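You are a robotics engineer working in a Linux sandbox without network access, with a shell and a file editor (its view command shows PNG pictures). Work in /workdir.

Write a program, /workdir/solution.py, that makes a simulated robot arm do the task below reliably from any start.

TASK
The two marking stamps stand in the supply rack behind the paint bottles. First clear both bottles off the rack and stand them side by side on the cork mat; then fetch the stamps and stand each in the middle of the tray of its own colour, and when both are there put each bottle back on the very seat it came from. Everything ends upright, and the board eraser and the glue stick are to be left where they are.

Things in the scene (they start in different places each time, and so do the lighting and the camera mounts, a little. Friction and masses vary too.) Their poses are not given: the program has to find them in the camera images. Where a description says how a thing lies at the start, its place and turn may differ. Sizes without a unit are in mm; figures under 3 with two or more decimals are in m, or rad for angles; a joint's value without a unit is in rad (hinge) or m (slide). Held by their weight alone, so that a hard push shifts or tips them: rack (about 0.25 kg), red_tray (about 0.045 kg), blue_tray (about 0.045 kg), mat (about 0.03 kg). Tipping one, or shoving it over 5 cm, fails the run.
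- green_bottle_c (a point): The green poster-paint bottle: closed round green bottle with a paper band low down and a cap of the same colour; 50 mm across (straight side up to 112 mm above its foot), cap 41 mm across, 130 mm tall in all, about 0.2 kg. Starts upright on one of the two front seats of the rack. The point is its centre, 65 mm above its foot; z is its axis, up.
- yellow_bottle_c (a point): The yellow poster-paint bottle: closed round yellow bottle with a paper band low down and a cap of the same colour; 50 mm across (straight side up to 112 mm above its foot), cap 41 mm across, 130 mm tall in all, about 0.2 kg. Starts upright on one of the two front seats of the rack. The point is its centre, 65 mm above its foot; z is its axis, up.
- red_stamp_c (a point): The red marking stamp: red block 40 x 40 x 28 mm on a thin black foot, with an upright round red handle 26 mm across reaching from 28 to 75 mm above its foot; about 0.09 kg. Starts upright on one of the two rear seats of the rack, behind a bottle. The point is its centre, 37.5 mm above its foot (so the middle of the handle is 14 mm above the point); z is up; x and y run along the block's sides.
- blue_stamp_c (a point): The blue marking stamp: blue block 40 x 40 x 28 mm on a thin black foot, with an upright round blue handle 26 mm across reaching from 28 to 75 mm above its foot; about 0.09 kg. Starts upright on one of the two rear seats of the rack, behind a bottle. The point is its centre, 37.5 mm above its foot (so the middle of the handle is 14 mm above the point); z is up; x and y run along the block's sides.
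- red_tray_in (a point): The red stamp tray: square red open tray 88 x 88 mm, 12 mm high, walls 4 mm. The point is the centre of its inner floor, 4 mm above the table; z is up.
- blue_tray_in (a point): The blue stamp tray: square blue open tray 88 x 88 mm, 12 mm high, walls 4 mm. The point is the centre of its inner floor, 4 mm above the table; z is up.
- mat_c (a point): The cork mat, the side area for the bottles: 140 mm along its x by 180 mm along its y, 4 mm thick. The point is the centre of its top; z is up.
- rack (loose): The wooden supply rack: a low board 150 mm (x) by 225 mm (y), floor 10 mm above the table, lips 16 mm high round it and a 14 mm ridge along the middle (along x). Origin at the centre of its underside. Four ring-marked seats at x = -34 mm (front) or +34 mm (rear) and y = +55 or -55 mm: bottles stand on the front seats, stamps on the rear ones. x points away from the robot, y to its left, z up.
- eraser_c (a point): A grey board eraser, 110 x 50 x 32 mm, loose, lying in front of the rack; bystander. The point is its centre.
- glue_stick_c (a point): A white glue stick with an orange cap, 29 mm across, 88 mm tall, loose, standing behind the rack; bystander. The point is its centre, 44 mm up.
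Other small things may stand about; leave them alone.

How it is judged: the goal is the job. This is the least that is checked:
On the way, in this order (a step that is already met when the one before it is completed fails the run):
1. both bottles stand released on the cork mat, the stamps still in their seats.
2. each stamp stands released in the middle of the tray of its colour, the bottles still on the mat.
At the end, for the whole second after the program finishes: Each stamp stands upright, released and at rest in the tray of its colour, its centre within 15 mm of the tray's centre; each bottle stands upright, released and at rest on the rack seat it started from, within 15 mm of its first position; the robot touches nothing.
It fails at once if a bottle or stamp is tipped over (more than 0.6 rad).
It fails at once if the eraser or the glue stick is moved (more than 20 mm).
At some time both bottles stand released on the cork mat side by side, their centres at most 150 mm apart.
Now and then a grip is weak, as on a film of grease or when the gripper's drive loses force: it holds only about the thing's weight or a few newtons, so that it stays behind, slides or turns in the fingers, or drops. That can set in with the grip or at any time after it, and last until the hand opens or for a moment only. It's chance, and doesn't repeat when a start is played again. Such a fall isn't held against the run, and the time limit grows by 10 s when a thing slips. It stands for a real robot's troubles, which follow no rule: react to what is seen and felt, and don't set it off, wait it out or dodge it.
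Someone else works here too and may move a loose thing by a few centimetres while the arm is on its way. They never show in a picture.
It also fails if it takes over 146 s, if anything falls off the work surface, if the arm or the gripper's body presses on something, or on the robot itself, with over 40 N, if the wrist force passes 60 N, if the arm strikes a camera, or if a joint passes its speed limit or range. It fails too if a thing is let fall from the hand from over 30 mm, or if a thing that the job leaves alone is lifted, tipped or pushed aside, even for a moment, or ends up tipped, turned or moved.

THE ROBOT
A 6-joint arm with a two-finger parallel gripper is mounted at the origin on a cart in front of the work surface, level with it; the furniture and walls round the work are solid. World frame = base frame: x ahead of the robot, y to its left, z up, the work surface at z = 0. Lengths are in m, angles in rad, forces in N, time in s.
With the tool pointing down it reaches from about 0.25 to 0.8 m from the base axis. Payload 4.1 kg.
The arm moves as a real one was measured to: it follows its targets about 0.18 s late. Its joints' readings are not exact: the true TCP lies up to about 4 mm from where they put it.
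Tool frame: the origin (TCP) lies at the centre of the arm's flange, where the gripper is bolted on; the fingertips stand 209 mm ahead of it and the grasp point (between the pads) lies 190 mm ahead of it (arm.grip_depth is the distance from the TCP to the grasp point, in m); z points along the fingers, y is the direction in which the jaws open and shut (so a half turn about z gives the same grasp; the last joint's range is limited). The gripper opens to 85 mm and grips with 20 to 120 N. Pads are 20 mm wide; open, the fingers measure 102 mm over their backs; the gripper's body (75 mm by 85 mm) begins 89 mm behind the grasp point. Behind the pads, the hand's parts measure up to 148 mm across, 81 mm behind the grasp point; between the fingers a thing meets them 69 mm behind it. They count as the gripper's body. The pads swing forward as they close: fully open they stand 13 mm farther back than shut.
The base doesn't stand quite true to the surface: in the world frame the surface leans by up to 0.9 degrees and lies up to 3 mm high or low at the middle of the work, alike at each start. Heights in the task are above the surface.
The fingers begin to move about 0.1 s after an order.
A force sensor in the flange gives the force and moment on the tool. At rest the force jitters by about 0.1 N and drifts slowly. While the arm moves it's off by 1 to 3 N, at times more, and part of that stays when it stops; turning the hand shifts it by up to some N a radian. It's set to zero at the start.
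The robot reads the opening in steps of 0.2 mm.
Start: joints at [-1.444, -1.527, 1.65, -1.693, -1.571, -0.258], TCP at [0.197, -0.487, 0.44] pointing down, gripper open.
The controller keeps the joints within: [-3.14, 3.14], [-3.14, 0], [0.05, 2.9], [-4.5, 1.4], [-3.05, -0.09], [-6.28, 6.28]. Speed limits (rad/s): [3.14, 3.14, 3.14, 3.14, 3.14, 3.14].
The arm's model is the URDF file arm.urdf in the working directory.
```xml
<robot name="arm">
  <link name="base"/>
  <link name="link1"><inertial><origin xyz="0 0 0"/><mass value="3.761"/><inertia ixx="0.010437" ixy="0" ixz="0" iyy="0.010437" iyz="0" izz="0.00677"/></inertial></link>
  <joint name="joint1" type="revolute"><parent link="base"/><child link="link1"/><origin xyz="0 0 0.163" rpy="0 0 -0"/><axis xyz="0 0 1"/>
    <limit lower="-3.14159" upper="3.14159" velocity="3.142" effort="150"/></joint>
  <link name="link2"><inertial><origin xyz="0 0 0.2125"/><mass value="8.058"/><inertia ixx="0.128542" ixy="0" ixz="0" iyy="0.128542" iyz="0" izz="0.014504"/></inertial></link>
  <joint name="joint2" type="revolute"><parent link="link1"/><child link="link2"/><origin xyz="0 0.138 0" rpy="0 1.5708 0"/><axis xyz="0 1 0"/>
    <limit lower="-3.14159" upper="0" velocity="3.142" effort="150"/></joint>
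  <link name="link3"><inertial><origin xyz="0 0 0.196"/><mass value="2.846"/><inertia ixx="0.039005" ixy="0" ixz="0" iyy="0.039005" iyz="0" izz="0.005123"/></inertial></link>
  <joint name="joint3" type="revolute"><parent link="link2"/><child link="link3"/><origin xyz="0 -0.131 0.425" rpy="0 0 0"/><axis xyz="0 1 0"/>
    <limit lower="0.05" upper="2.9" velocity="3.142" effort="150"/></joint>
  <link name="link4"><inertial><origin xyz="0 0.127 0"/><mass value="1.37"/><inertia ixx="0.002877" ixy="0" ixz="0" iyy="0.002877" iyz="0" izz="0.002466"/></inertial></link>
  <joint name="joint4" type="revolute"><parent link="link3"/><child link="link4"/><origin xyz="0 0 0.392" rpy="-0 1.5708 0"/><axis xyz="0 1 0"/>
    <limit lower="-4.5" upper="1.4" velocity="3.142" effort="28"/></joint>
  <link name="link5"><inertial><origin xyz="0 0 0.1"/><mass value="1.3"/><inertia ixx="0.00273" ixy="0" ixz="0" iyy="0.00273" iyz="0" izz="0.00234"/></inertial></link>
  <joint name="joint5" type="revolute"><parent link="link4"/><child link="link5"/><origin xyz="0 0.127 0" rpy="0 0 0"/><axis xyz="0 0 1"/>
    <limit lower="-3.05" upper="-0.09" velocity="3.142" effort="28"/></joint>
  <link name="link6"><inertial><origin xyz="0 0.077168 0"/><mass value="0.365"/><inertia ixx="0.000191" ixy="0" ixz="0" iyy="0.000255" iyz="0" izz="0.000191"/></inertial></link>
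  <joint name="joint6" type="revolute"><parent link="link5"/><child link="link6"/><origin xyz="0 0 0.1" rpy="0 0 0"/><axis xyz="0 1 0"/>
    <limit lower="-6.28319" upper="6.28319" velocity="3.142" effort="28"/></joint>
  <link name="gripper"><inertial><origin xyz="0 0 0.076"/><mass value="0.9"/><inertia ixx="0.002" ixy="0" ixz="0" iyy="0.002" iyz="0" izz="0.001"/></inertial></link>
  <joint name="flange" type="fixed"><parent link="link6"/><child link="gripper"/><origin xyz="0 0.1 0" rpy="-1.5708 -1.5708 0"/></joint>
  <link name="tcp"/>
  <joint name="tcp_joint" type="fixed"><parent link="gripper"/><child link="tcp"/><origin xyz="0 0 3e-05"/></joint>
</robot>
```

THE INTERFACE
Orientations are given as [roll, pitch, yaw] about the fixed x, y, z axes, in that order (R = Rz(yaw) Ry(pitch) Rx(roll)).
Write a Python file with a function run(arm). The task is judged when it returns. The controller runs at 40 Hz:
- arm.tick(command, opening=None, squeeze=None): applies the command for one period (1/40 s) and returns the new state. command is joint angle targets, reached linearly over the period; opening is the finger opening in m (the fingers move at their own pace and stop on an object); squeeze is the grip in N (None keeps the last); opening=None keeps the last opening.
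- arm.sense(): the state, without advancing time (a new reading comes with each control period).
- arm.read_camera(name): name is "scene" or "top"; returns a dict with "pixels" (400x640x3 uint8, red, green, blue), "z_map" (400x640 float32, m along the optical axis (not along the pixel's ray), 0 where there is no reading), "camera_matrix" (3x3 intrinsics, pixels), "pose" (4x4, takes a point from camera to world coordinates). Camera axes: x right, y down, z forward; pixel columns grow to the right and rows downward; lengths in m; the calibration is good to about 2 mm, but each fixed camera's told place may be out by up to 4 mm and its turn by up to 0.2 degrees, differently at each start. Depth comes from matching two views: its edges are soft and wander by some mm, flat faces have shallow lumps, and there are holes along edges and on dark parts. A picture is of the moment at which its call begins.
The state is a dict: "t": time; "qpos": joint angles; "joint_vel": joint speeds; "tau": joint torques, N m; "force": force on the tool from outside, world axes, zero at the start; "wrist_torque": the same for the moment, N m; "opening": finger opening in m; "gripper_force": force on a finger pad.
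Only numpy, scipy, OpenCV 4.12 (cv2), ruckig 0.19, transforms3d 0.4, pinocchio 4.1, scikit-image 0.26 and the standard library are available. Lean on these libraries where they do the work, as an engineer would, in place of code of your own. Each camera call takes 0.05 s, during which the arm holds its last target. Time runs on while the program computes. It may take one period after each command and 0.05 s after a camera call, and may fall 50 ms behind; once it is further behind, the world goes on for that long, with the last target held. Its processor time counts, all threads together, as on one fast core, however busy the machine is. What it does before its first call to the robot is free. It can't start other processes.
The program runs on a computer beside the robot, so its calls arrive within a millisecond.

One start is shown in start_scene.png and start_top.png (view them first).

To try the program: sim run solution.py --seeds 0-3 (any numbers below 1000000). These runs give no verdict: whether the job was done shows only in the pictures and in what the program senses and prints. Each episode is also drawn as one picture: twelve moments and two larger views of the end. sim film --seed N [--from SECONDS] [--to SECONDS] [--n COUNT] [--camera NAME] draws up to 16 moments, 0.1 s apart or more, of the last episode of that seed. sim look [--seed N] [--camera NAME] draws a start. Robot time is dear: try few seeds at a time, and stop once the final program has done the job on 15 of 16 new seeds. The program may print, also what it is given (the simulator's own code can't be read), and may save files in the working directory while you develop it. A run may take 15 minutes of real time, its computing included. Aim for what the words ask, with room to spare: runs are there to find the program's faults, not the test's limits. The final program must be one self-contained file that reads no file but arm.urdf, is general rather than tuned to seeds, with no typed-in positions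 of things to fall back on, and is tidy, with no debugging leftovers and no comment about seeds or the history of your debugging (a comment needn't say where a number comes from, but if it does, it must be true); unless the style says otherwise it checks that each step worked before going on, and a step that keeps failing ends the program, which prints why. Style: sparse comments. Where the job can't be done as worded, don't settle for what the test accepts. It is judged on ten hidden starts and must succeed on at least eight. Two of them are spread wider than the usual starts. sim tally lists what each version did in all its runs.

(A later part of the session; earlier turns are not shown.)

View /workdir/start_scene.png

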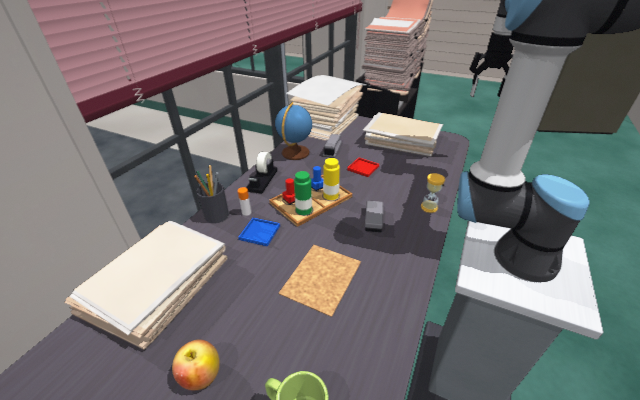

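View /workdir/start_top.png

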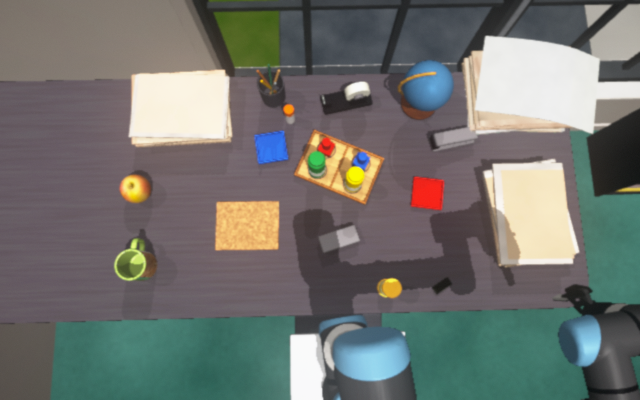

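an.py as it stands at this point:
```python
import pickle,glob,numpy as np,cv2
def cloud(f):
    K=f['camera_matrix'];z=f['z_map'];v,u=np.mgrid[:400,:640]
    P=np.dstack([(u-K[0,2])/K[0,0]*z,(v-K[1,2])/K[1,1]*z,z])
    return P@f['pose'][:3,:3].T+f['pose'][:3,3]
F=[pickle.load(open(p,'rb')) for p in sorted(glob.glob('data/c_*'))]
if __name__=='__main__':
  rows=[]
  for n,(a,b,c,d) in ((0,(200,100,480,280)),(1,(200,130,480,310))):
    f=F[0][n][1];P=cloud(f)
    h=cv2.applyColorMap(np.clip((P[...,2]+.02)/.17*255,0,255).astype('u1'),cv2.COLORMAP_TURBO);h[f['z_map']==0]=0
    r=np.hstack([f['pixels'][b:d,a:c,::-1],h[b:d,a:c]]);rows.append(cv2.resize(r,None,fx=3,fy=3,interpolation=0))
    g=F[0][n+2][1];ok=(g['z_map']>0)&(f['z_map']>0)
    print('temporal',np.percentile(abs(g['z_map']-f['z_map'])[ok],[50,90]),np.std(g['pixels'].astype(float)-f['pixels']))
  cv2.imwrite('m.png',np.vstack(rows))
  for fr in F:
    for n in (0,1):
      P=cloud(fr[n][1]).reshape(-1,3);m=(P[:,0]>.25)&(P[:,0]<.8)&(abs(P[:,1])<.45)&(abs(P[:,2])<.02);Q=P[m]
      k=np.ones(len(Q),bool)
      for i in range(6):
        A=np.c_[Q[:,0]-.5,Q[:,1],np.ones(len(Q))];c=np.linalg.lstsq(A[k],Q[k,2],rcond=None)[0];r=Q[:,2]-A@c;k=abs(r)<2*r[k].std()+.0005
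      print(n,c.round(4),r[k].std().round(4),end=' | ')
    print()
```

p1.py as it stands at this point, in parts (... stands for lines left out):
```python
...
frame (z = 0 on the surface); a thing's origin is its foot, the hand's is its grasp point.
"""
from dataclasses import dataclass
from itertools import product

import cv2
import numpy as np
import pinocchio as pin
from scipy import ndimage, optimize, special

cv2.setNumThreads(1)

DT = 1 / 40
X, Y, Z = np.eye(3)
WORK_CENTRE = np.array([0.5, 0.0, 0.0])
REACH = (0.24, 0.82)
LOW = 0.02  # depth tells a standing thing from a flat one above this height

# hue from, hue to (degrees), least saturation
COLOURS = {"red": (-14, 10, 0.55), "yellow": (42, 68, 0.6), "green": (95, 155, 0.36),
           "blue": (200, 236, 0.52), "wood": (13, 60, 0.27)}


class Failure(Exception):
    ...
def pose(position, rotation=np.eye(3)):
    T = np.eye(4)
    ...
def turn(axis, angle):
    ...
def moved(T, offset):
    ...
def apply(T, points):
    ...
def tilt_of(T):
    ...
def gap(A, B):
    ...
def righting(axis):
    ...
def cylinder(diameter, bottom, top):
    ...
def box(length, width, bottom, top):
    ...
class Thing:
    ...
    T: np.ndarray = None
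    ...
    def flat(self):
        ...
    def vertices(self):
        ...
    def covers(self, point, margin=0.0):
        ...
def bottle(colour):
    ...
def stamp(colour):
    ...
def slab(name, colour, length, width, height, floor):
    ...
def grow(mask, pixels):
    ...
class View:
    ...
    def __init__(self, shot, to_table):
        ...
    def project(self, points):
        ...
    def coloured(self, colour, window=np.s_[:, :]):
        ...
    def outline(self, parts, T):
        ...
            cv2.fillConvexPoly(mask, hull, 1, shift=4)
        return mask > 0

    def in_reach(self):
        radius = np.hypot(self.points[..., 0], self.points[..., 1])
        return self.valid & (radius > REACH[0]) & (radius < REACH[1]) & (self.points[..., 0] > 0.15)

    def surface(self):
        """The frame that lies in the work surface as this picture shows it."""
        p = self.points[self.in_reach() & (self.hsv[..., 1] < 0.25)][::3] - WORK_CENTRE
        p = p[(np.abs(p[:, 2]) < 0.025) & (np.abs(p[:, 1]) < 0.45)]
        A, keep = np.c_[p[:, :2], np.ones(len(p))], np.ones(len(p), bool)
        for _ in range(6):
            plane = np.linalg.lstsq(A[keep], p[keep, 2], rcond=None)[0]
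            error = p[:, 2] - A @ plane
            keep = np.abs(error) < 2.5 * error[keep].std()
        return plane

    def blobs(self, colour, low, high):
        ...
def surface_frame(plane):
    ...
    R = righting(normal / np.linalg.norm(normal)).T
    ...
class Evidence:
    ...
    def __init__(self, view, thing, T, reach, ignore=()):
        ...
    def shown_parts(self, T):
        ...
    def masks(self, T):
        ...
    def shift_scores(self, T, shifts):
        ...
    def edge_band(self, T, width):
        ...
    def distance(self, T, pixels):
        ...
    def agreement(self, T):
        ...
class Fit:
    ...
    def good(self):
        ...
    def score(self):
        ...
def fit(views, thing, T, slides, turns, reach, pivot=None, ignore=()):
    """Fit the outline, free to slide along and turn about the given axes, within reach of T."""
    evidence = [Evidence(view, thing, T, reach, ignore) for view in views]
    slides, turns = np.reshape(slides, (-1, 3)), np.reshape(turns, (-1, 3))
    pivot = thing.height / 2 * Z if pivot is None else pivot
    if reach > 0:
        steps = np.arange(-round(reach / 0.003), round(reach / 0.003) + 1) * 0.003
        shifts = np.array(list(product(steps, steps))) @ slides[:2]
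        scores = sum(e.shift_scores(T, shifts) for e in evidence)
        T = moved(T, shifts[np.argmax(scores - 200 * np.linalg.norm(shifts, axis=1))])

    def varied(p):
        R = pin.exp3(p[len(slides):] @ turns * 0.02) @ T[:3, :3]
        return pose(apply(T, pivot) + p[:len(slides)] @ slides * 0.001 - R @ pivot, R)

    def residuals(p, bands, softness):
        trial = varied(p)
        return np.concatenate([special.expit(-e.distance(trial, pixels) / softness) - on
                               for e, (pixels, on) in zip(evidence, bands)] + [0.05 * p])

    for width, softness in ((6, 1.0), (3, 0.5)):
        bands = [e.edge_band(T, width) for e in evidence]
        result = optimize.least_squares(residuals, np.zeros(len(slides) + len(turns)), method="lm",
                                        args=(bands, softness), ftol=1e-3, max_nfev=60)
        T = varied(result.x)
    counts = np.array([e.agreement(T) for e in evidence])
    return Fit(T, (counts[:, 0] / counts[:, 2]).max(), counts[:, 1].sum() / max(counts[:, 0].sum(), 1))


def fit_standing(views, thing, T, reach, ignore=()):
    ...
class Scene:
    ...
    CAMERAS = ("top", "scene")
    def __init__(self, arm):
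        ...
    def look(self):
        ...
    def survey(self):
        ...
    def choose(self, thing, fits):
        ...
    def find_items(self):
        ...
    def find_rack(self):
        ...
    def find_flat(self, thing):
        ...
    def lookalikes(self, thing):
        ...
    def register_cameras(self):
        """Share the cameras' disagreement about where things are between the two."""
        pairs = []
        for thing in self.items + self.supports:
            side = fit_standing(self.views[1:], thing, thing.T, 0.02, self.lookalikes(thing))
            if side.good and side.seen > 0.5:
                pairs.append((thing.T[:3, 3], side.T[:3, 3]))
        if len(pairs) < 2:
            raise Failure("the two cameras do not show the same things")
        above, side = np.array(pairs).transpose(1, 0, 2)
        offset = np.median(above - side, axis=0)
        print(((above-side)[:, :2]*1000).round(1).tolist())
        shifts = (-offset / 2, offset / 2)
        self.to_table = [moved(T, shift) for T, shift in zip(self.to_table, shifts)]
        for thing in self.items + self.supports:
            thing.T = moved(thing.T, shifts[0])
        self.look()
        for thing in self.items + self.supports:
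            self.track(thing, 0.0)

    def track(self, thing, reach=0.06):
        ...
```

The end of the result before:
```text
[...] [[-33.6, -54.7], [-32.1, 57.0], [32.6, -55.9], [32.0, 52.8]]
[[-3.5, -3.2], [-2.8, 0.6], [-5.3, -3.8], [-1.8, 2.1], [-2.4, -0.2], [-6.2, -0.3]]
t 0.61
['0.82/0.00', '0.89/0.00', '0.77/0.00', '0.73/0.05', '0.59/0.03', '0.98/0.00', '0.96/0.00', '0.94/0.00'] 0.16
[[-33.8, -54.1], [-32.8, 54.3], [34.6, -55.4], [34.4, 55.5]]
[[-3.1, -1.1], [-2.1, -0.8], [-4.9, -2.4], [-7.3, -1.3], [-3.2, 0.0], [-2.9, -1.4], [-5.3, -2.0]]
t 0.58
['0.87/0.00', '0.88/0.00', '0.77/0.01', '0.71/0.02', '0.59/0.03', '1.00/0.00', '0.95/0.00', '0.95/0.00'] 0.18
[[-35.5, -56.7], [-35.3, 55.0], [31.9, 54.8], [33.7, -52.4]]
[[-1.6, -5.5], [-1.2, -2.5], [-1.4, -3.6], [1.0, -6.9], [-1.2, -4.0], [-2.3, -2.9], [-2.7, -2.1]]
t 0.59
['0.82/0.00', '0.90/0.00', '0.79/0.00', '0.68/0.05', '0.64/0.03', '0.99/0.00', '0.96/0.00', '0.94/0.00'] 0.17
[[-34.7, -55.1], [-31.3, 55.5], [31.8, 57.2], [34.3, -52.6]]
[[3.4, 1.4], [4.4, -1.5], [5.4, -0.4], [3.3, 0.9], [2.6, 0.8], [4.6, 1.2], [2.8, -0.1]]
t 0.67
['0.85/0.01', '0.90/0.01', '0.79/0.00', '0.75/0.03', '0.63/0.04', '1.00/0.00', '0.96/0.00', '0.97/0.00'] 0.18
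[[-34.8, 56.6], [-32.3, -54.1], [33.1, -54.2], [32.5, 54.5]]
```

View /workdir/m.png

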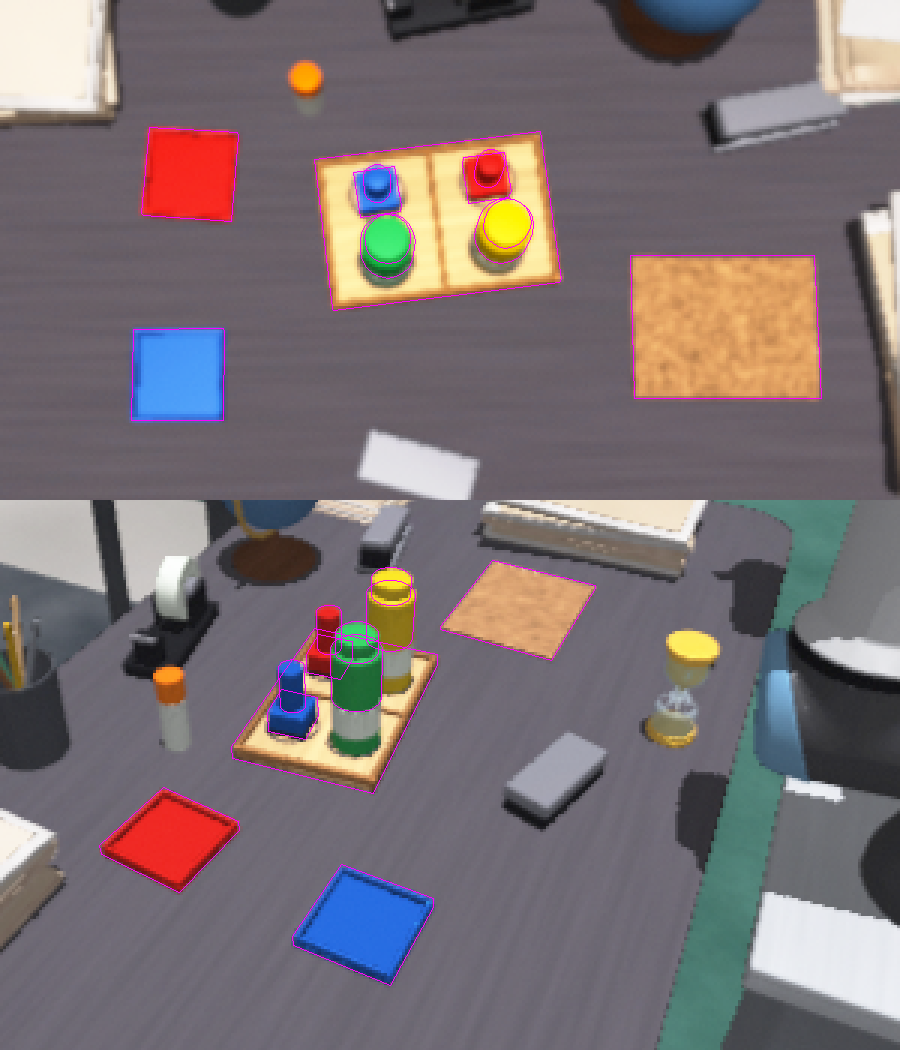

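```bash
cd /workdir; python - <<'E'
s=open('p1.py').read()
s=s.replace("        print(((above-side)[:, :2]*1000).round(1).tolist())\n","")
s=s.replace("import pinocchio as pin\n","import pinocchio as pin\nimport ruckig\n")
s=s.replace("shifts = np.array(list(product(steps, steps))) @ slides[:2]","shifts = np.array(list(product(*[steps] * len(slides[:2])))) @ slides[:2]")
s=s.replace('''    def surface(self):
        """The frame that lies in the work surface as this picture shows it."""''','''    def surface(self):
        """Slopes and height of the work surface as this picture shows it."""''')
s+='''
    def support_height(self, point):
        return max([s.floor for s in self.supports if s.covers(point)], default=0.0)


# ---------------------------------------------------------------- clearance

class Relief:
    """Heights of everything on the table, widened by a margin."""

    CELL, CORNER, SHAPE = 0.004, np.array([0.0, -0.8]), (250, 400)

    def __init__(self, scene, arm_axis):
        self.scene = scene
        view = scene.views[0]
        raised = view.valid & (view.height > 0.012)
        robot = np.zeros_like(raised)
        robot[raised] = spatial.cKDTree(arm_axis).query(view.points[raised], distance_upper_bound=0.1)[0] < 0.1
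        known = robot.copy()
        for thing in scene.items + scene.supports:
            known |= view.outline(thing.parts + thing.plain, thing.T)
        keep = raised & ~grow(known, 4)
        self.clutter = np.zeros(self.SHAPE, np.float32)
        np.maximum.at(self.clutter, self.cells(view.points[keep]), view.height[keep])

    def cells(self, points):
        index = np.clip(np.rint((points[..., :2] - self.CORNER) / self.CELL), 0, np.subtract(self.SHAPE, 1))
        return tuple(np.moveaxis(index.astype(int), -1, 0))

    def heights(self, margin, without=()):
        grid = self.clutter.copy()
        for thing in self.scene.supports + self.scene.items:
            for part in thing.parts + thing.plain if thing not in without else ():
                points, layer = apply(thing.T, part), np.zeros_like(grid)
                hull = cv2.convexHull(np.transpose(self.cells(points))[:, ::-1].astype(np.int32))
                grid = np.maximum(grid, cv2.fillConvexPoly(layer, hull, float(points[:, 2].max())))
        size = 2 * round(margin / self.CELL) + 1
        return cv2.dilate(grid, cv2.getStructuringElement(cv2.MORPH_ELLIPSE, (size, size)))

    def depth_into(self, grid, poses, probes):
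        """How far the hand would have to rise, at each pose, for the probe points to clear the grid."""
        poses = np.asarray(poses)
        points = probes @ poses[:, :3, :3].transpose(0, 2, 1) + poses[:, None, :3, 3]
        return (grid[self.cells(points)] - points[..., 2]).max(1)


def hand_probes(opening):
    """Points on the outside of the hand, in its own frame."""
    half, points = opening / 2, []
    # half thickness, from and to across the jaws, distance ahead of the grasp point
    for thickness, inner, outer, ahead in ((0.011, half, half + 0.009, 0.019),
                                           (0.014, half, half + 0.018, -0.02),
                                           (0.02, half, half + 0.031, -0.045),
                                           (0.038, 0, 0.074, -0.069),
                                           (0.045, 0, 0.045, -0.14),
                                           (0.06, 0, 0.06, -0.19)):
        across = np.arange(outer, inner - 0.001, -0.009)
        points += product(np.linspace(-thickness, thickness, 3 + 2 * (thickness > 0.03)),
                          np.r_[across, -across], [ahead])
    return np.array(points)


def foot_probes(thing):
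    rim = cylinder(0.05 if thing.round else 0.056, 0, 0)[::2]
    return np.vstack([rim, rim[::2] / 2, np.zeros(3)])


# ---------------------------------------------------------------- motion

def pointing_down(yaw):
    return turn(Z, yaw) @ np.diag([-1.0, 1.0, -1.0])


def curve(start, end, bulge=0.0):
    """Pose as a function of progress from 0 to 1; bulge bows the path sideways."""
    chord = end[:3, 3] - start[:3, 3]
    side = np.cross(Z, chord) * bulge
    spin = pin.log3(end[:3, :3] @ start[:3, :3].T)
    return lambda s: pose(start[:3, 3] + s * chord + 4 * s * (1 - s) * side, pin.exp3(s * spin) @ start[:3, :3])


def progress(length, speed, acceleration):
    plan, trajectory = ruckig.InputParameter(1), ruckig.Trajectory(1)
    plan.current_position, plan.target_position = [0.0], [length]
    plan.max_velocity, plan.max_acceleration, plan.max_jerk = [speed], [acceleration], [8 * acceleration]
    ruckig.Ruckig(1).calculate(plan, trajectory)
    times = np.minimum(np.arange(DT, trajectory.duration + DT, DT), trajectory.duration)
    return [trajectory.at_time(t)[0][0] / length for t in times]


class Robot:
    def __init__(self, arm):
        self.arm = arm
        self.model = pin.buildModelFromUrdf("arm.urdf")
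        self.data = self.model.createData()
        self.tcp = self.model.getFrameId("tcp")
        self.tool = pose(arm.grip_depth * Z)
        self.table = np.eye(4)
        self.state = arm.sense()
        self.q = np.array(self.state["qpos"])

    def fk(self, q):
        pin.framesForwardKinematics(self.model, self.data, q)
        return np.linalg.inv(self.table) @ self.data.oMf[self.tcp].homogeneous @ self.tool

    def ik(self, T, q, iterations=6):
        """Joint angles near q for the pose, or None."""
        goal = pin.SE3(self.table @ T @ np.linalg.inv(self.tool))
        for _ in range(iterations):
            J = pin.computeFrameJacobian(self.model, self.data, q, self.tcp)
            pin.framesForwardKinematics(self.model, self.data, q)
            error = pin.log6(self.data.oMf[self.tcp].actInv(goal)).vector
            if np.linalg.norm(error) < 2e-5:
                within = np.all(q > self.model.lowerPositionLimit + 0.05) and np.all(q < self.model.upperPositionLimit - 0.05)
                return q if within else None
            step = np.linalg.solve(J.T @ J + 1e-6 * np.eye(6), J.T @ error)
            q = q + step / max(1, 2 * np.abs(step).max())
        return None

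    @property
    def hand(self):
        return self.fk(self.q)

    def axis_points(self):
        """Points along the middle of the arm and the hand."""
        hand = self.hand
        joints = apply(np.linalg.inv(self.table), np.array([M.translation for M in self.data.oMi]))
        elbow = joints[3] + (joints[2] - joints[1]) * 0.95
        chain = np.vstack([joints[:3], elbow, joints[3:], hand[:3, 3]])
        return np.vstack([np.linspace(a, b, 12) for a, b in zip(chain, chain[1:])])

    def tick(self, **fingers):
        self.state = self.arm.tick(self.q, **fingers)

    def wait(self, seconds):
        for _ in range(round(seconds / DT)):
            self.tick()

    def settle(self, guard=None):
        for _ in range(20):
            self.tick()
            if guard and guard():
                return False
            if np.abs(self.state["qpos"] - self.q).max() < 0.0008:
                break
        return True

    def move(self, goal, speed, acceleration=0.8, bulge=0.0, guard=None, settle=True):
        """Move the hand; returns False if the guard stopped it."""
        start = self.hand
        path = curve(start, goal, bulge)
        angle = np.linalg.norm(pin.log3(goal[:3, :3] @ start[:3, :3].T))
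        length = max(np.linalg.norm(goal[:3, 3] - start[:3, 3]) * np.hypot(1, 2.5 * bulge), 0.2 * angle, 1e-4)
        for s in progress(length, speed, acceleration):
            q = self.ik(path(s), self.q)
            if q is None or np.abs(q - self.q).max() > 2.8 * DT:
                raise Failure("the hand cannot follow its path")
            self.q = q
            self.tick()
            if guard and guard():
                return False
        return self.settle(guard) if settle else True

    def back_off(self):
        """Bring the target, which runs ahead of the arm, back to where the arm is."""
        target, start = np.array(self.state["qpos"]), self.q
        steps = int(np.abs(target - start).max() / (0.8 * DT)) + 1
        for k in range(1, steps + 1):
            self.q = start + (target - start) * k / steps
            self.tick()
        self.wait(0.3)

    def force(self, samples=4):
        readings = []
        for _ in range(samples):
            self.tick()
            readings.append(self.state["force"])
        return np.mean(readings, axis=0)

    def fingers(self, opening):
        self.tick(opening=opening, squeeze=SQUEEZE)
        self.wait(0.2)
        recent = []
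        for _ in range(80):
            self.tick()
            recent = recent[-3:] + [self.state["opening"]]
            if len(recent) == 4 and np.ptp(recent) < 0.0005:
                break


# ---------------------------------------------------------------- the job

class Job:
    YAWS = np.radians(np.arange(-90, 91, 15))

    def __init__(self, arm):
        self.robot = Robot(arm)
        self.scene = Scene(arm)
        self.scene.survey()
        self.robot.table = self.scene.table
        self.relief = Relief(self.scene, self.robot.axis_points())
        self.held = None
        self.in_hand = None

    def say(self, text):
        print(f"{self.robot.state['t']:5.1f} s: {text}")

    def probes(self):
        points = hand_probes(self.robot.state["opening"])
        return np.vstack([points, apply(self.in_hand, foot_probes(self.held))]) if self.held else points

    def travel(self, goal, guard=None):
        """Go to the pose by the route that needs the least climbing."""
        robot, start, probes = self.robot, self.robot.hand, self.probes()
        clearance, speed, acceleration = (0.015, 0.16, 0.4) if self.held else (0.02, 0.4, 1.0)
        grid = self.relief.heights(0.012, without=[self.held])
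        samples = np.linspace(0, 1, int(gap(start, goal) / 0.012) + 8)
        routes = []
        for bulge in (0, -0.1, 0.1, -0.2, 0.2, -0.3, 0.3, -0.45, 0.45):
            poses = np.array([curve(start, goal, bulge)(s) for s in samples])
            radius = np.linalg.norm(poses[:, :2, 3], axis=1)
            overreach = max(min(0.33, *radius[[0, -1]]) - radius.min(), radius.max() - max(0.72, *radius[[0, -1]]), 0)
            level = (poses[:, 2, 3] + self.relief.depth_into(grid, poses, probes)).max() + clearance
            routes.append((max(level, goal[2, 3]) + 0.04 * abs(bulge) + 5 * overreach, level, bulge))
        _, level, bulge = min(routes)
        begin, end = (moved(T, max(level - T[2, 3], 0) * Z) for T in (start, goal))
        self.say(f"  travel level {level:.3f} bulge {bulge} to {goal[:3,3].round(3)}")
        return (robot.move(begin, speed, acceleration, guard=guard, settle=False)
                and robot.move(end, speed, acceleration, bulge, guard=guard, settle=False)
                and robot.move(goal, speed, acceleration, guard=guard))

    def best_yaw(self, thing, foot, opening, preferred):
        """The turn of the hand with the most room round a thing standing at foot."""
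        poses = [pose(foot + thing.grip_height * Z, pointing_down(yaw)) for yaw in self.YAWS]
        cost = 0.1 * np.abs(self.YAWS - preferred)
        for margin, weight in ((0.004, 10), (0.008, 1), (0.012, 0.4), (0.02, 0.1)):
            grid = self.relief.heights(margin, without=[thing])
            cost += weight * (self.relief.depth_into(grid, poses, hand_probes(opening)) > -0.004)
        return self.YAWS[np.argmin(cost)]

    def hand_yaw(self):
        jaws = self.robot.hand[:3, 1]
        return np.arctan2(-jaws[0], jaws[1])

    def push_guard(self, limit):
        rest = self.robot.force()
        return lambda: np.linalg.norm(self.robot.state["force"] - rest) > limit

    def pick(self, thing):
        robot, scene = self.robot, self.scene
        opening = min(thing.width + 0.04, OPEN)
        robot.tick(opening=opening)
        for _ in range(4):
            expected = thing.T
            yaw = self.best_yaw(thing, thing.T[:3, 3], opening, 0.0)
            grasp = pose(apply(thing.T, thing.grip_height * Z), pointing_down(yaw))
            self.travel(moved(grasp, (thing.height - thing.grip_height + 0.04) * Z))
            scene.look()
            result = scene.track(thing)
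            self.say(f"  hover {thing.name} yaw {yaw:.2f} {result.seen:.2f}/{result.misfit:.2f} {(thing.T-expected)[:3,3].round(4)}")
            if gap(thing.T, expected) < 0.004:
                break
        grasp = pose(apply(thing.T, thing.grip_height * Z), pointing_down(yaw))
        if not robot.move(grasp, 0.08, guard=self.push_guard(8)):
            robot.back_off()
            return False
        robot.fingers(0.0)
        self.say(f"  closed {robot.state['opening']:.4f} {robot.state['gripper_force']:.1f}")
        if abs(robot.state["opening"] - thing.width) > 0.005:
            return False
        scene.look()
        result = fit(scene.views, thing, thing.T, [grasp[:3, 1]], [], 0.009)
        self.say(f"  gripped {result.seen:.2f}/{result.misfit:.2f} {(result.T-thing.T)[:3,3].round(4)}")
        if result.good:
            thing.T = result.T
        self.held, self.in_hand = thing, np.linalg.inv(robot.hand) @ thing.T
        robot.move(moved(grasp, 0.021 * Z), 0.08, 0.4)
        return self.check_held()

    def check_held(self):
        thing, hand = self.held, self.robot.hand
        self.scene.look()
        T = hand @ self.in_hand
        result = fit(self.scene.views, thing, T, [T[:3, 2]], [hand[:3, 1]], 0.045,
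                     pivot=np.linalg.inv(self.in_hand)[:3, 3])
        self.say(f"  held {result.seen:.2f}/{result.misfit:.2f} {(result.T-T)[:3,3].round(4)} tilt {tilt_of(result.T):.3f} "
                 f"{self.robot.state['opening']:.4f} {self.robot.state['gripper_force']:.1f}")
        return abs(self.robot.state["opening"] - thing.width) < 0.005

    def release(self, thing):
        self.robot.fingers(min(thing.width + 0.03, OPEN))
        self.held = None
        self.robot.move(moved(self.robot.hand, (thing.height - thing.grip_height + 0.04) * Z), 0.2)

    def place(self, thing, support, spot):
        robot, scene = self.robot, self.scene
        for _ in range(4):
            foot = apply(support.T, spot)
            yaw = self.best_yaw(thing, foot, min(thing.width + 0.03, OPEN), self.hand_yaw())
            R = pointing_down(yaw)
            goal = pose(foot - R @ self.in_hand[:3, 3], R)
            self.travel(moved(goal, (support.height - support.floor + 0.015) * Z))
            if not self.check_held():
                return False
            result = scene.track(support)
            self.say(f"  {support.name} {result.seen:.2f}/{result.misfit:.2f} {(apply(support.T, spot)-foot).round(4)} yaw {yaw:.2f}")
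            if np.linalg.norm(apply(support.T, spot) - foot) < 0.005:
                break
        guard = self.push_guard(5)
        touched = not (robot.move(moved(goal, 0.006 * Z), 0.04, guard=guard, settle=False)
                       and robot.move(moved(goal, -0.008 * Z), 0.01, guard=guard))
        self.say(f"  touched {touched} at {robot.fk(robot.state['qpos'])[2,3]-goal[2,3]:.4f}")
        robot.back_off()
        thing.T = pose(foot, (robot.hand @ self.in_hand)[:3, :3])
        return True

    def transfer(self, thing, support, xy):
        spot = np.array([*xy, support.floor])
        for _ in range(4):
            done = self.pick(thing) and self.place(thing, support, spot)
            self.release(thing)
            self.scene.look()
            result = self.scene.track(thing)
            error = np.linalg.norm((apply(support.T, spot) - thing.T[:3, 3])[:2])
            self.say(f"{thing.name}: {done} {result.seen:.2f}/{result.misfit:.2f} error {error:.4f}")
            if done and error < 0.009:
                return
            if not result.good:
                break
        raise Failure(f"could not stand the {thing.name} on the {support.name}")

    def do(self):
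        scene, rack, mat = self.scene, self.scene.rack, self.scene.mat
        seats = {b: apply(np.linalg.inv(rack.T), b.T[:3, 3])[:2] for b in scene.bottles}
        bottles = sorted(scene.bottles, key=lambda b: gap(b.T, mat.T))
        spots = sorted(([0, y] for y in (-0.048, 0.048)),
                       key=lambda xy: -np.linalg.norm(apply(mat.T, np.array([*xy, 0])) - rack.T[:3, 3]))
        for thing, xy in zip(bottles, spots):
            self.transfer(thing, mat, xy)
        for thing in sorted(scene.stamps, key=lambda s: gap(s.T, scene.trays[s.colour].T)):
            self.transfer(thing, scene.trays[thing.colour], (0, 0))
        for thing in reversed(bottles):
            self.transfer(thing, rack, seats[thing])


def run(arm):
    try:
        Job(arm).do()
    except Failure as reason:
        print(f"Stopped: {reason}")
'''
s=s.replace("from scipy import ndimage, optimize, special","from scipy import ndimage, optimize, spatial, special")
s=s.replace("LOW = 0.02 ","OPEN = 0.085\nSQUEEZE = 25\nLOW = 0.02 ")
open('solution.py','w').write(s)
E
cat > mkdev.sh <<'E'
cat solution.py > dev.py
cat >> dev.py <<'P'


_run = run
def run(arm):
    import pickle, time, traceback
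    class Rec:
        grip_depth = arm.grip_depth
        ticks, shots = [], []
        def sense(s): return arm.sense()
        def tick(s, q, opening=None, squeeze=None):
            st = arm.tick(q, opening=opening, squeeze=squeeze); s.ticks.append((np.array(q), st)); return st
        def read_camera(s, n):
            f = arm.read_camera(n); s.shots.append((s.ticks[-1][1]['t'] if s.ticks else 0, n, f)); return f
    r = Rec()
    try: _run(r)
    except Exception: traceback.print_exc(file=__import__('sys').stdout)
    finally:
        n = f'data/r_{time.time_ns()//1000%10**8}.pkl'; print(n)
        pickle.dump((r.ticks, r.shots), open(n, 'wb'))
P
E
python - <<'E'
import sys;sys.path.insert(0,'/workdir')
import os;os.chdir('/workdir')
import solution as S,numpy as np,cv2
from an import F
class A:
    grip_depth=.1897
    def __init__(s,fr): s.fr=fr;s.i=0;s.q=np.array([-1.444116,-1.527108,1.649628,-1.6932,-1.5708,-0.258132])
    def sense(s): return dict(t=0,qpos=s.q,opening=.085,force=np.zeros(3))
    def read_camera(s,n):
        s.i+=1; return [f for k,f in s.fr if k==n][(s.i//2)%3]
ims=[]
for fr in F[:4]:
    j=S.Job(A(fr));print(j.robot.hand.round(3),j.hand_yaw())
    ims.append(cv2.resize(cv2.applyColorMap((j.relief.heights(.012)[::-1,::-1]*1000).clip(0,255).astype('u1'),cv2.COLORMAP_TURBO),None,fx=2,fy=2))
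cv2.imwrite('m.png',np.vstack([np.hstack(ims[:2]),np.hstack(ims[2:])]))
E
```

View /workdir/m.png

```text
[[ 0.375 -0.927 -0.001  0.197]
 [-0.927 -0.375  0.014 -0.49 ]
 [-0.014 -0.004 -1.     0.242]
 [ 0.     0.     0.     1.   ]] 1.9555817580605788
[[ 0.375 -0.927 -0.     0.197]
 [-0.927 -0.375  0.01  -0.489]
 [-0.009 -0.003 -1.     0.248]
 [ 0.     0.     0.     1.   ]] 1.9555968592425013
[[ 0.375 -0.927 -0.001  0.197]
 [-0.927 -0.375  0.01  -0.489]
 [-0.009 -0.002 -1.     0.247]
 [ 0.     0.     0.     1.   ]] 1.9556011050551718
[[ 0.375 -0.927  0.     0.197]
 [-0.927 -0.375  0.01  -0.489]
 [-0.009 -0.004 -1.     0.243]
 [ 0.     0.     0.     1.   ]] 1.9555954059501666
```

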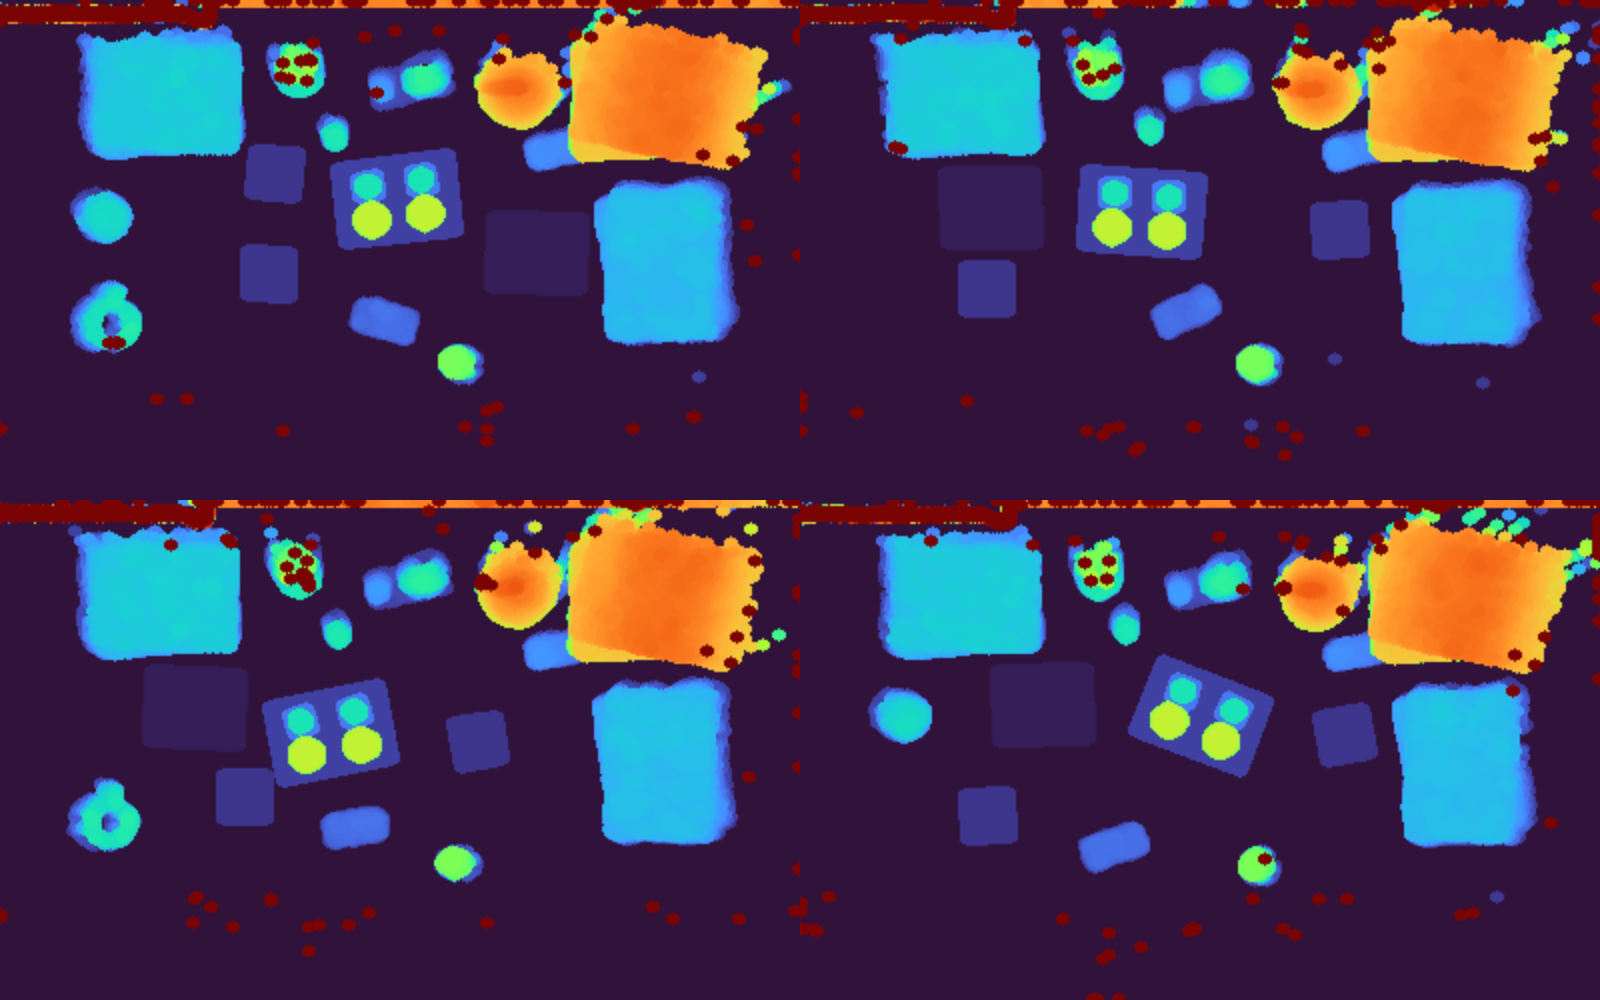

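```bash
cd /workdir; python - <<'E'
s=open('solution.py').read()
s=s.replace("np.maximum.at(self.clutter, self.cells(view.points[keep]), view.height[keep])","points = view.points[keep]\n        np.maximum.at(self.clutter, self.cells(points), np.minimum(view.height[keep], points[:, 2]))")
s=s.replace("np.diag([-1.0, 1.0, -1.0])","np.diag([1.0, -1.0, -1.0])").replace("np.arctan2(-jaws[0], jaws[1])","np.arctan2(jaws[0], -jaws[1])")
open('solution.py','w').write(s)
E
sh mkdev.sh; time sim run dev.py --seeds 0-1
```

```text
seed 0: stopped at 73.96 s: the program stopped with an error, or used up its computing time (73.96 s, 0.26 s of it while the program computed)
  peaks (forces smoothed over 0.04 s; joint_speed as a share of its limit): {'wrist_N': 9.8, 'joint_speed': 0.3}
  printed:
    Traceback (most recent call last):
      File "/workdir/dev.py", line 769, in run
        pickle.dump((r.ticks, r.shots), open(n, 'wb'))
        ~~~~~~~~~~~^^^^^^^^^^^^^^^^^^^^^^^^^^^^^^^^^^^
    OSError: [Errno 27] File too large
      0.6 s:   travel level 0.179 bulge 0 to [0.557 0.059 0.18 ]
      3.2 s:   hover yellow bottle yaw 0.26 0.83/0.00 [-0.0005 -0.0009  0.    ]
      5.4 s:   closed 0.0484 27.2
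      5.4 s:   gripped 0.39/0.00 [-0.0003  0.0013  0.    ]
      6.4 s:   held 0.39/0.00 [-0.0019 -0.0005  0.0002] tilt 0.024 0.0484 26.8
      6.4 s:   travel level 0.113 bulge 0 to [0.588 0.36  0.101]
      9.8 s:   held 0.49/0.00 [0.0007 0.0002 0.0022] tilt 0.009 0.0484 26.8
      9.8 s:   mat 0.68/0.00 [-0.0002 -0.0009  0.    ] yaw 0.26
     11.2 s:   touched True at -0.0006
     13.1 s: yellow bottle: True 0.85/0.01 error 0.0002
     13.2 s:   travel level 0.179 bulge 0 to [ 0.516 -0.044  0.18 ]
     15.4 s:   hover green bottle yaw 0.00 0.83/0.01 [ 0.0004 -0.0009  0.    ]
     17.7 s:   closed 0.0489 26.0
     17.7 s:   gripped 0.45/0.00 [ 0.     -0.0002  0.    ]
     18.6 s:   held 0.43/0.00 [-0.0021 -0.     -0.0016] tilt 0.025 0.0489 26.2
     18.6 s:   travel level 0.113 bulge 0 to [0.59  0.264 0.101]
     22.1 s:   held 0.38/0.00 [-0.0007 -0.0007  0.001 ] tilt 0.012 0.0489 26.2
     22.1 s:   mat 0.57/0.00 [0.0001 0.0001 0.    ] yaw 0.79
     23.6 s:   touched True at -0.0006
     25.4 s: green bottle: True 0.80/0.00 error 0.0006
     25.6 s:   travel level 0.124 bulge -0.3 to [0.615 0.031 0.125]
     27.3 s:   hover blue stamp yaw 0.00 0.75/0.03 [0.0025 0.0012 0.    ]
     29.2 s:   closed 0.0241 27.2
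     29.2 s:   gripped 0.51/0.02 [0.     0.0023 0.    ]
     30.2 s:   held 0.51/0.02 [-0.001   0.      0.0049] tilt 0.018 0.0241 27.1
     30.2 s:   travel level 0.087 bulge 0.2 to [ 0.527 -0.294  0.083]
     33.8 s:   held 0.43/0.31 [-0.0022 -0.      0.0029] tilt 0.039 0.0241 27.1
     33.8 s:   blue tray 0.66/0.00 [ 0.0005 -0.0001  0.    ] yaw 0.00
     35.4 s:   touched True at 0.0007
     37.1 s: blue stamp: True 0.73/0.13 error 0.0028
     37.2 s:   travel level 0.124 bulge 0 to [ 0.577 -0.07   0.125]
     38.9 s:   hover red stamp yaw 0.00 0.74/0.01 [ 0.0014 -0.0012  0.    ]
     40.9 s:   closed 0.0241 26.0
     40.9 s:   gripped 0.51/0.02 [0.     0.0019 0.    ]
     41.8 s:   held 0.52/0.02 [-0.0019  0.      0.0024] tilt 0.034 0.0241 25.8
     41.8 s:   travel level 0.087 bulge 0 to [0.365 0.42  0.083]
     46.5 s:   held 0.55/0.12 [0.0019 0.     0.0049] tilt 0.033 0.0241 25.8
     46.5 s:   red tray 0.62/0.00 [ 0.0002 -0.0005  0.    ] yaw 0.00
     48.1 s:   touched True at -0.0007
     49.9 s: red stamp: True 0.77/0.09 error 0.0008
     50.0 s:   travel level 0.173 bulge 0 to [0.591 0.264 0.174]
     52.2 s:   hover green bottle yaw -0.79 0.85/0.00 [0.0002 0.0006 0.    ]
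     54.4 s:   closed 0.0489 26.8
     54.4 s:   gripped 0.84/0.01 [0.0004 0.0004 0.    ]
     55.3 s:   held 0.87/0.00 [ 0.0059 -0.0059 -0.0009] tilt 0.101 0.0489 26.4
     55.3 s:   travel level 0.113 bulge 0 to [ 0.515 -0.045  0.113]
     58.6 s:   held 0.78/0.01 [ 0.0079 -0.0079 -0.0017] tilt 0.136 0.0489 26.3
     58.6 s:   rack 0.81/0.01 [0.     0.0015 0.    ] yaw -0.79
     60.0 s:   touched True at 0.0013
     61.9 s: green bottle: True 0.80/0.01 error 0.0025
     62.0 s:   travel level 0.179 bulge 0 to [0.588 0.36  0.174]
     64.2 s:   hover yellow bottle yaw 0.00 0.86/0.01 [-0.0009  0.0005  0.    ]
     66.4 s:   closed 0.0489 26.7
     66.4 s:   gripped 0.62/0.00 [0.     0.0009 0.    ]
     67.4 s:   held 0.63/0.00 [0.0007 0.     0.001 ] tilt 0.008 0.0489 26.3
     67.4 s:   travel level 0.113 bulge 0 to [0.557 0.06  0.113]
     70.6 s:   held 0.41/0.00 [ 0.0024  0.0006 -0.001 ] tilt 0.030 0.0489 26.3
     70.6 s:   rack 0.56/0.05 [-0.0005 -0.0021  0.    ] yaw 0.26
     72.0 s:   touched True at 0.0013
     73.9 s: yellow bottle: True 0.83/0.00 error 0.0026
    data/r_18811852.pkl
seed 1: stopped at 75.08 s: the program stopped with an error, or used up its computing time (75.08 s, 0.3 s of it while the program computed)
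  peaks (forces smoothed over 0.04 s; joint_speed as a share of its limit): {'wrist_N': 9.7, 'joint_speed': 0.38}
  printed:
    Traceback (most recent call last):
      File "/workdir/dev.py", line 769, in run
        pickle.dump((r.ticks, r.shots), open(n, 'wb'))
        ~~~~~~~~~~~^^^^^^^^^^^^^^^^^^^^^^^^^^^^^^^^^^^
    OSError: [Errno 27] File too large
      0.6 s:   travel level 0.179 bulge 0 to [0.543 0.173 0.18 ]
      3.4 s:   hover green bottle yaw 0.52 0.77/0.01 [ 0.0002 -0.0015  0.    ]
      5.7 s:   closed 0.0484 28.2
      5.7 s:   gripped 0.41/0.00 [-0.0005  0.0009  0.    ]
      6.7 s:   held 0.41/0.00 [-0.0004 -0.0002 -0.0012] tilt 0.006 0.0484 27.9
      6.7 s:   travel level 0.113 bulge 0 to [0.583 0.463 0.101]
     10.0 s:   held 0.45/0.00 [-0.0003 -0.0002 -0.0011] tilt 0.004 0.0484 27.8
     10.0 s:   mat 0.71/0.00 [-0.0003  0.0001  0.    ] yaw 0.52
     11.4 s:   touched True at -0.0008
     13.3 s: green bottle: True 0.79/0.00 error 0.0017
     13.5 s:   travel level 0.179 bulge 0 to [0.536 0.063 0.18 ]
     15.6 s:   hover yellow bottle yaw 0.00 0.86/0.00 [-0.0003 -0.      0.    ]
     17.9 s:   closed 0.0489 26.8
     17.9 s:   gripped 0.49/0.00 [0.     0.0039 0.    ]
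     18.8 s:   held 0.48/0.00 [0.002  0.     0.0011] tilt 0.024 0.0489 26.3
     18.8 s:   travel level 0.113 bulge 0.1 to [0.585 0.365 0.101]
     22.3 s:   held 0.36/0.03 [0.0003 0.0003 0.0045] tilt 0.005 0.0489 26.3
     22.3 s:   mat 0.59/0.01 [0.0001 0.     0.    ] yaw 0.79
     23.7 s:   touched True at -0.0006
     25.6 s: yellow bottle: True 0.76/0.00 error 0.0034
     25.7 s:   travel level 0.124 bulge -0.3 to [0.603 0.059 0.125]
     27.6 s:   hover red stamp yaw 0.00 0.79/0.01 [-0.0002  0.0001  0.    ]
     29.6 s:   closed 0.0243 27.5
     29.6 s:   gripped 0.56/0.01 [0.     0.0026 0.    ]
     30.6 s:   held 0.60/0.00 [0.0006 0.     0.0006] tilt 0.010 0.0243 27.3
     30.6 s:   travel level 0.087 bulge 0.1 to [0.419 0.42  0.083]
     34.5 s:   held 0.61/0.14 [-0.0005  0.      0.0014] tilt 0.009 0.0243 27.4
     34.5 s:   red tray 0.62/0.00 [ 0.0001 -0.      0.    ] yaw 0.00
     36.1 s:   touched True at -0.0006
     37.9 s: red stamp: True 0.80/0.07 error 0.0004
     38.0 s:   travel level 0.124 bulge 0 to [0.611 0.169 0.125]
     39.9 s:   hover blue stamp yaw 0.00 0.77/0.03 [0.001 0.001 0.   ]
     41.9 s:   closed 0.0243 27.1
     41.9 s:   gripped 0.56/0.03 [0.    0.003 0.   ]
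     42.8 s:   held 0.59/0.05 [ 0.0001 -0.      0.0007] tilt 0.003 0.0243 26.9
     42.8 s:   travel level 0.087 bulge 0 to [ 0.538 -0.284  0.083]
     47.0 s:   held 0.55/0.21 [-0.0003  0.     -0.0015] tilt 0.005 0.0243 26.9
     47.0 s:   blue tray 0.70/0.00 [ 0.0004 -0.0003  0.    ] yaw 0.00
     48.5 s:   touched True at 0.0011
     50.2 s: blue stamp: True 0.79/0.09 error 0.0010
     50.3 s:   travel level 0.173 bulge 0 to [0.585 0.367 0.174]
     53.5 s:   hover yellow bottle yaw -0.79 0.90/0.00 [-0.0005  0.0006  0.    ]
     55.7 s:   closed 0.0489 26.3
     55.7 s:   gripped 0.91/0.00 [0.0017 0.0017 0.    ]
     56.6 s:   held 0.92/0.00 [ 0.004  -0.004   0.0002] tilt 0.069 0.0489 26.2
     56.6 s:   travel level 0.113 bulge 0 to [0.534 0.062 0.113]
     59.9 s:   held 0.82/0.00 [ 0.0013 -0.0013 -0.0004] tilt 0.023 0.0489 26.2
     59.9 s:   rack 0.87/0.00 [0.0009 0.0032 0.    ] yaw -0.79
     61.3 s:   touched True at 0.0015
     63.1 s: yellow bottle: True 0.87/0.00 error 0.0051
     63.3 s:   travel level 0.179 bulge 0 to [0.582 0.466 0.174]
     65.4 s:   hover green bottle yaw 0.00 0.90/0.00 [-0.0002 -0.      0.    ]
     67.7 s:   closed 0.0489 26.4
     67.7 s:   gripped 0.72/0.00 [0.     0.0031 0.    ]
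     68.6 s:   held 0.74/0.00 [ 0.0027 -0.     -0.0004] tilt 0.032 0.0489 26.1
     68.6 s:   travel level 0.113 bulge 0 to [0.542 0.173 0.113]
     71.7 s:   held 0.54/0.00 [ 0.0009 -0.     -0.0007] tilt 0.011 0.0489 26.2
     71.7 s:   rack 0.58/0.01 [ 0.0002 -0.002   0.    ] yaw 0.00
     73.1 s:   touched True at 0.0015
     75.0 s: green bottle: True 0.85/0.00 error 0.0001
    data/r_18485887.pkl
seed 0 drawn, picture: /workdir/pics/film_10_0.png
seed 1 drawn, picture: /workdir/pics/film_10_1.png
2 run

real	2m8.673s
user	0m0.036s
sys	0m0.000s
```

View /workdir/pics/film_10_0.png

```bash
cd /workdir; ls -la data/r_*; df -h . | tail -1; cat > ld.py <<'E'
import pickle,numpy as np
class U(pickle._Unpickler):
    pass
def partial(p):
    u=U(open(p,'rb'))
    try: return u.load()
    except Exception:
        L=[o for o in u.memo.values() if isinstance(o,list) and len(o)>500]
        S=[o for o in u.memo.values() if isinstance(o,tuple) and len(o)==3 and isinstance(o[1],str) and o[1] in('top','scene') and isinstance(o[2],dict)]
        return L[0],S
E
python -c "
from ld import *
import glob
for p in glob.glob('data/r_*'):
    t,s=partial(p);print(len(t),len(s),s[-1][0]);pickle.dump((t,s),open(p,'wb'))"
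```

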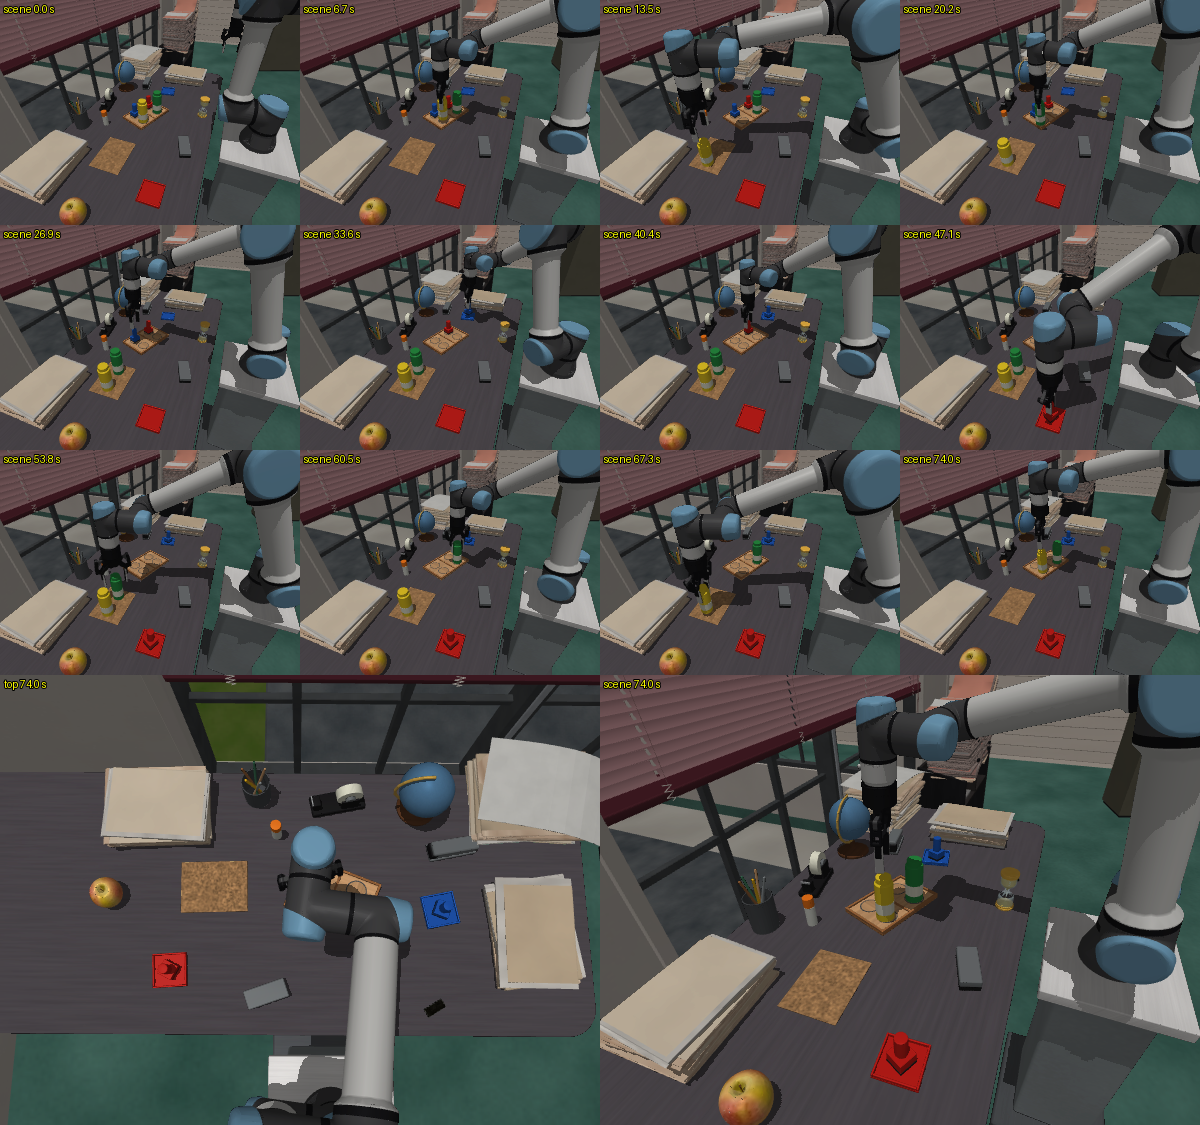

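```text
-rw-r--r-- 1 agent agent 67108864 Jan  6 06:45 data/r_18485887.pkl
-rw-r--r-- 1 agent agent 67108864 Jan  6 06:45 data/r_18811852.pkl
/dev/vda        252G  2.2G   79G   3% /
2816 36 37.1083
2859 36 37.875
```

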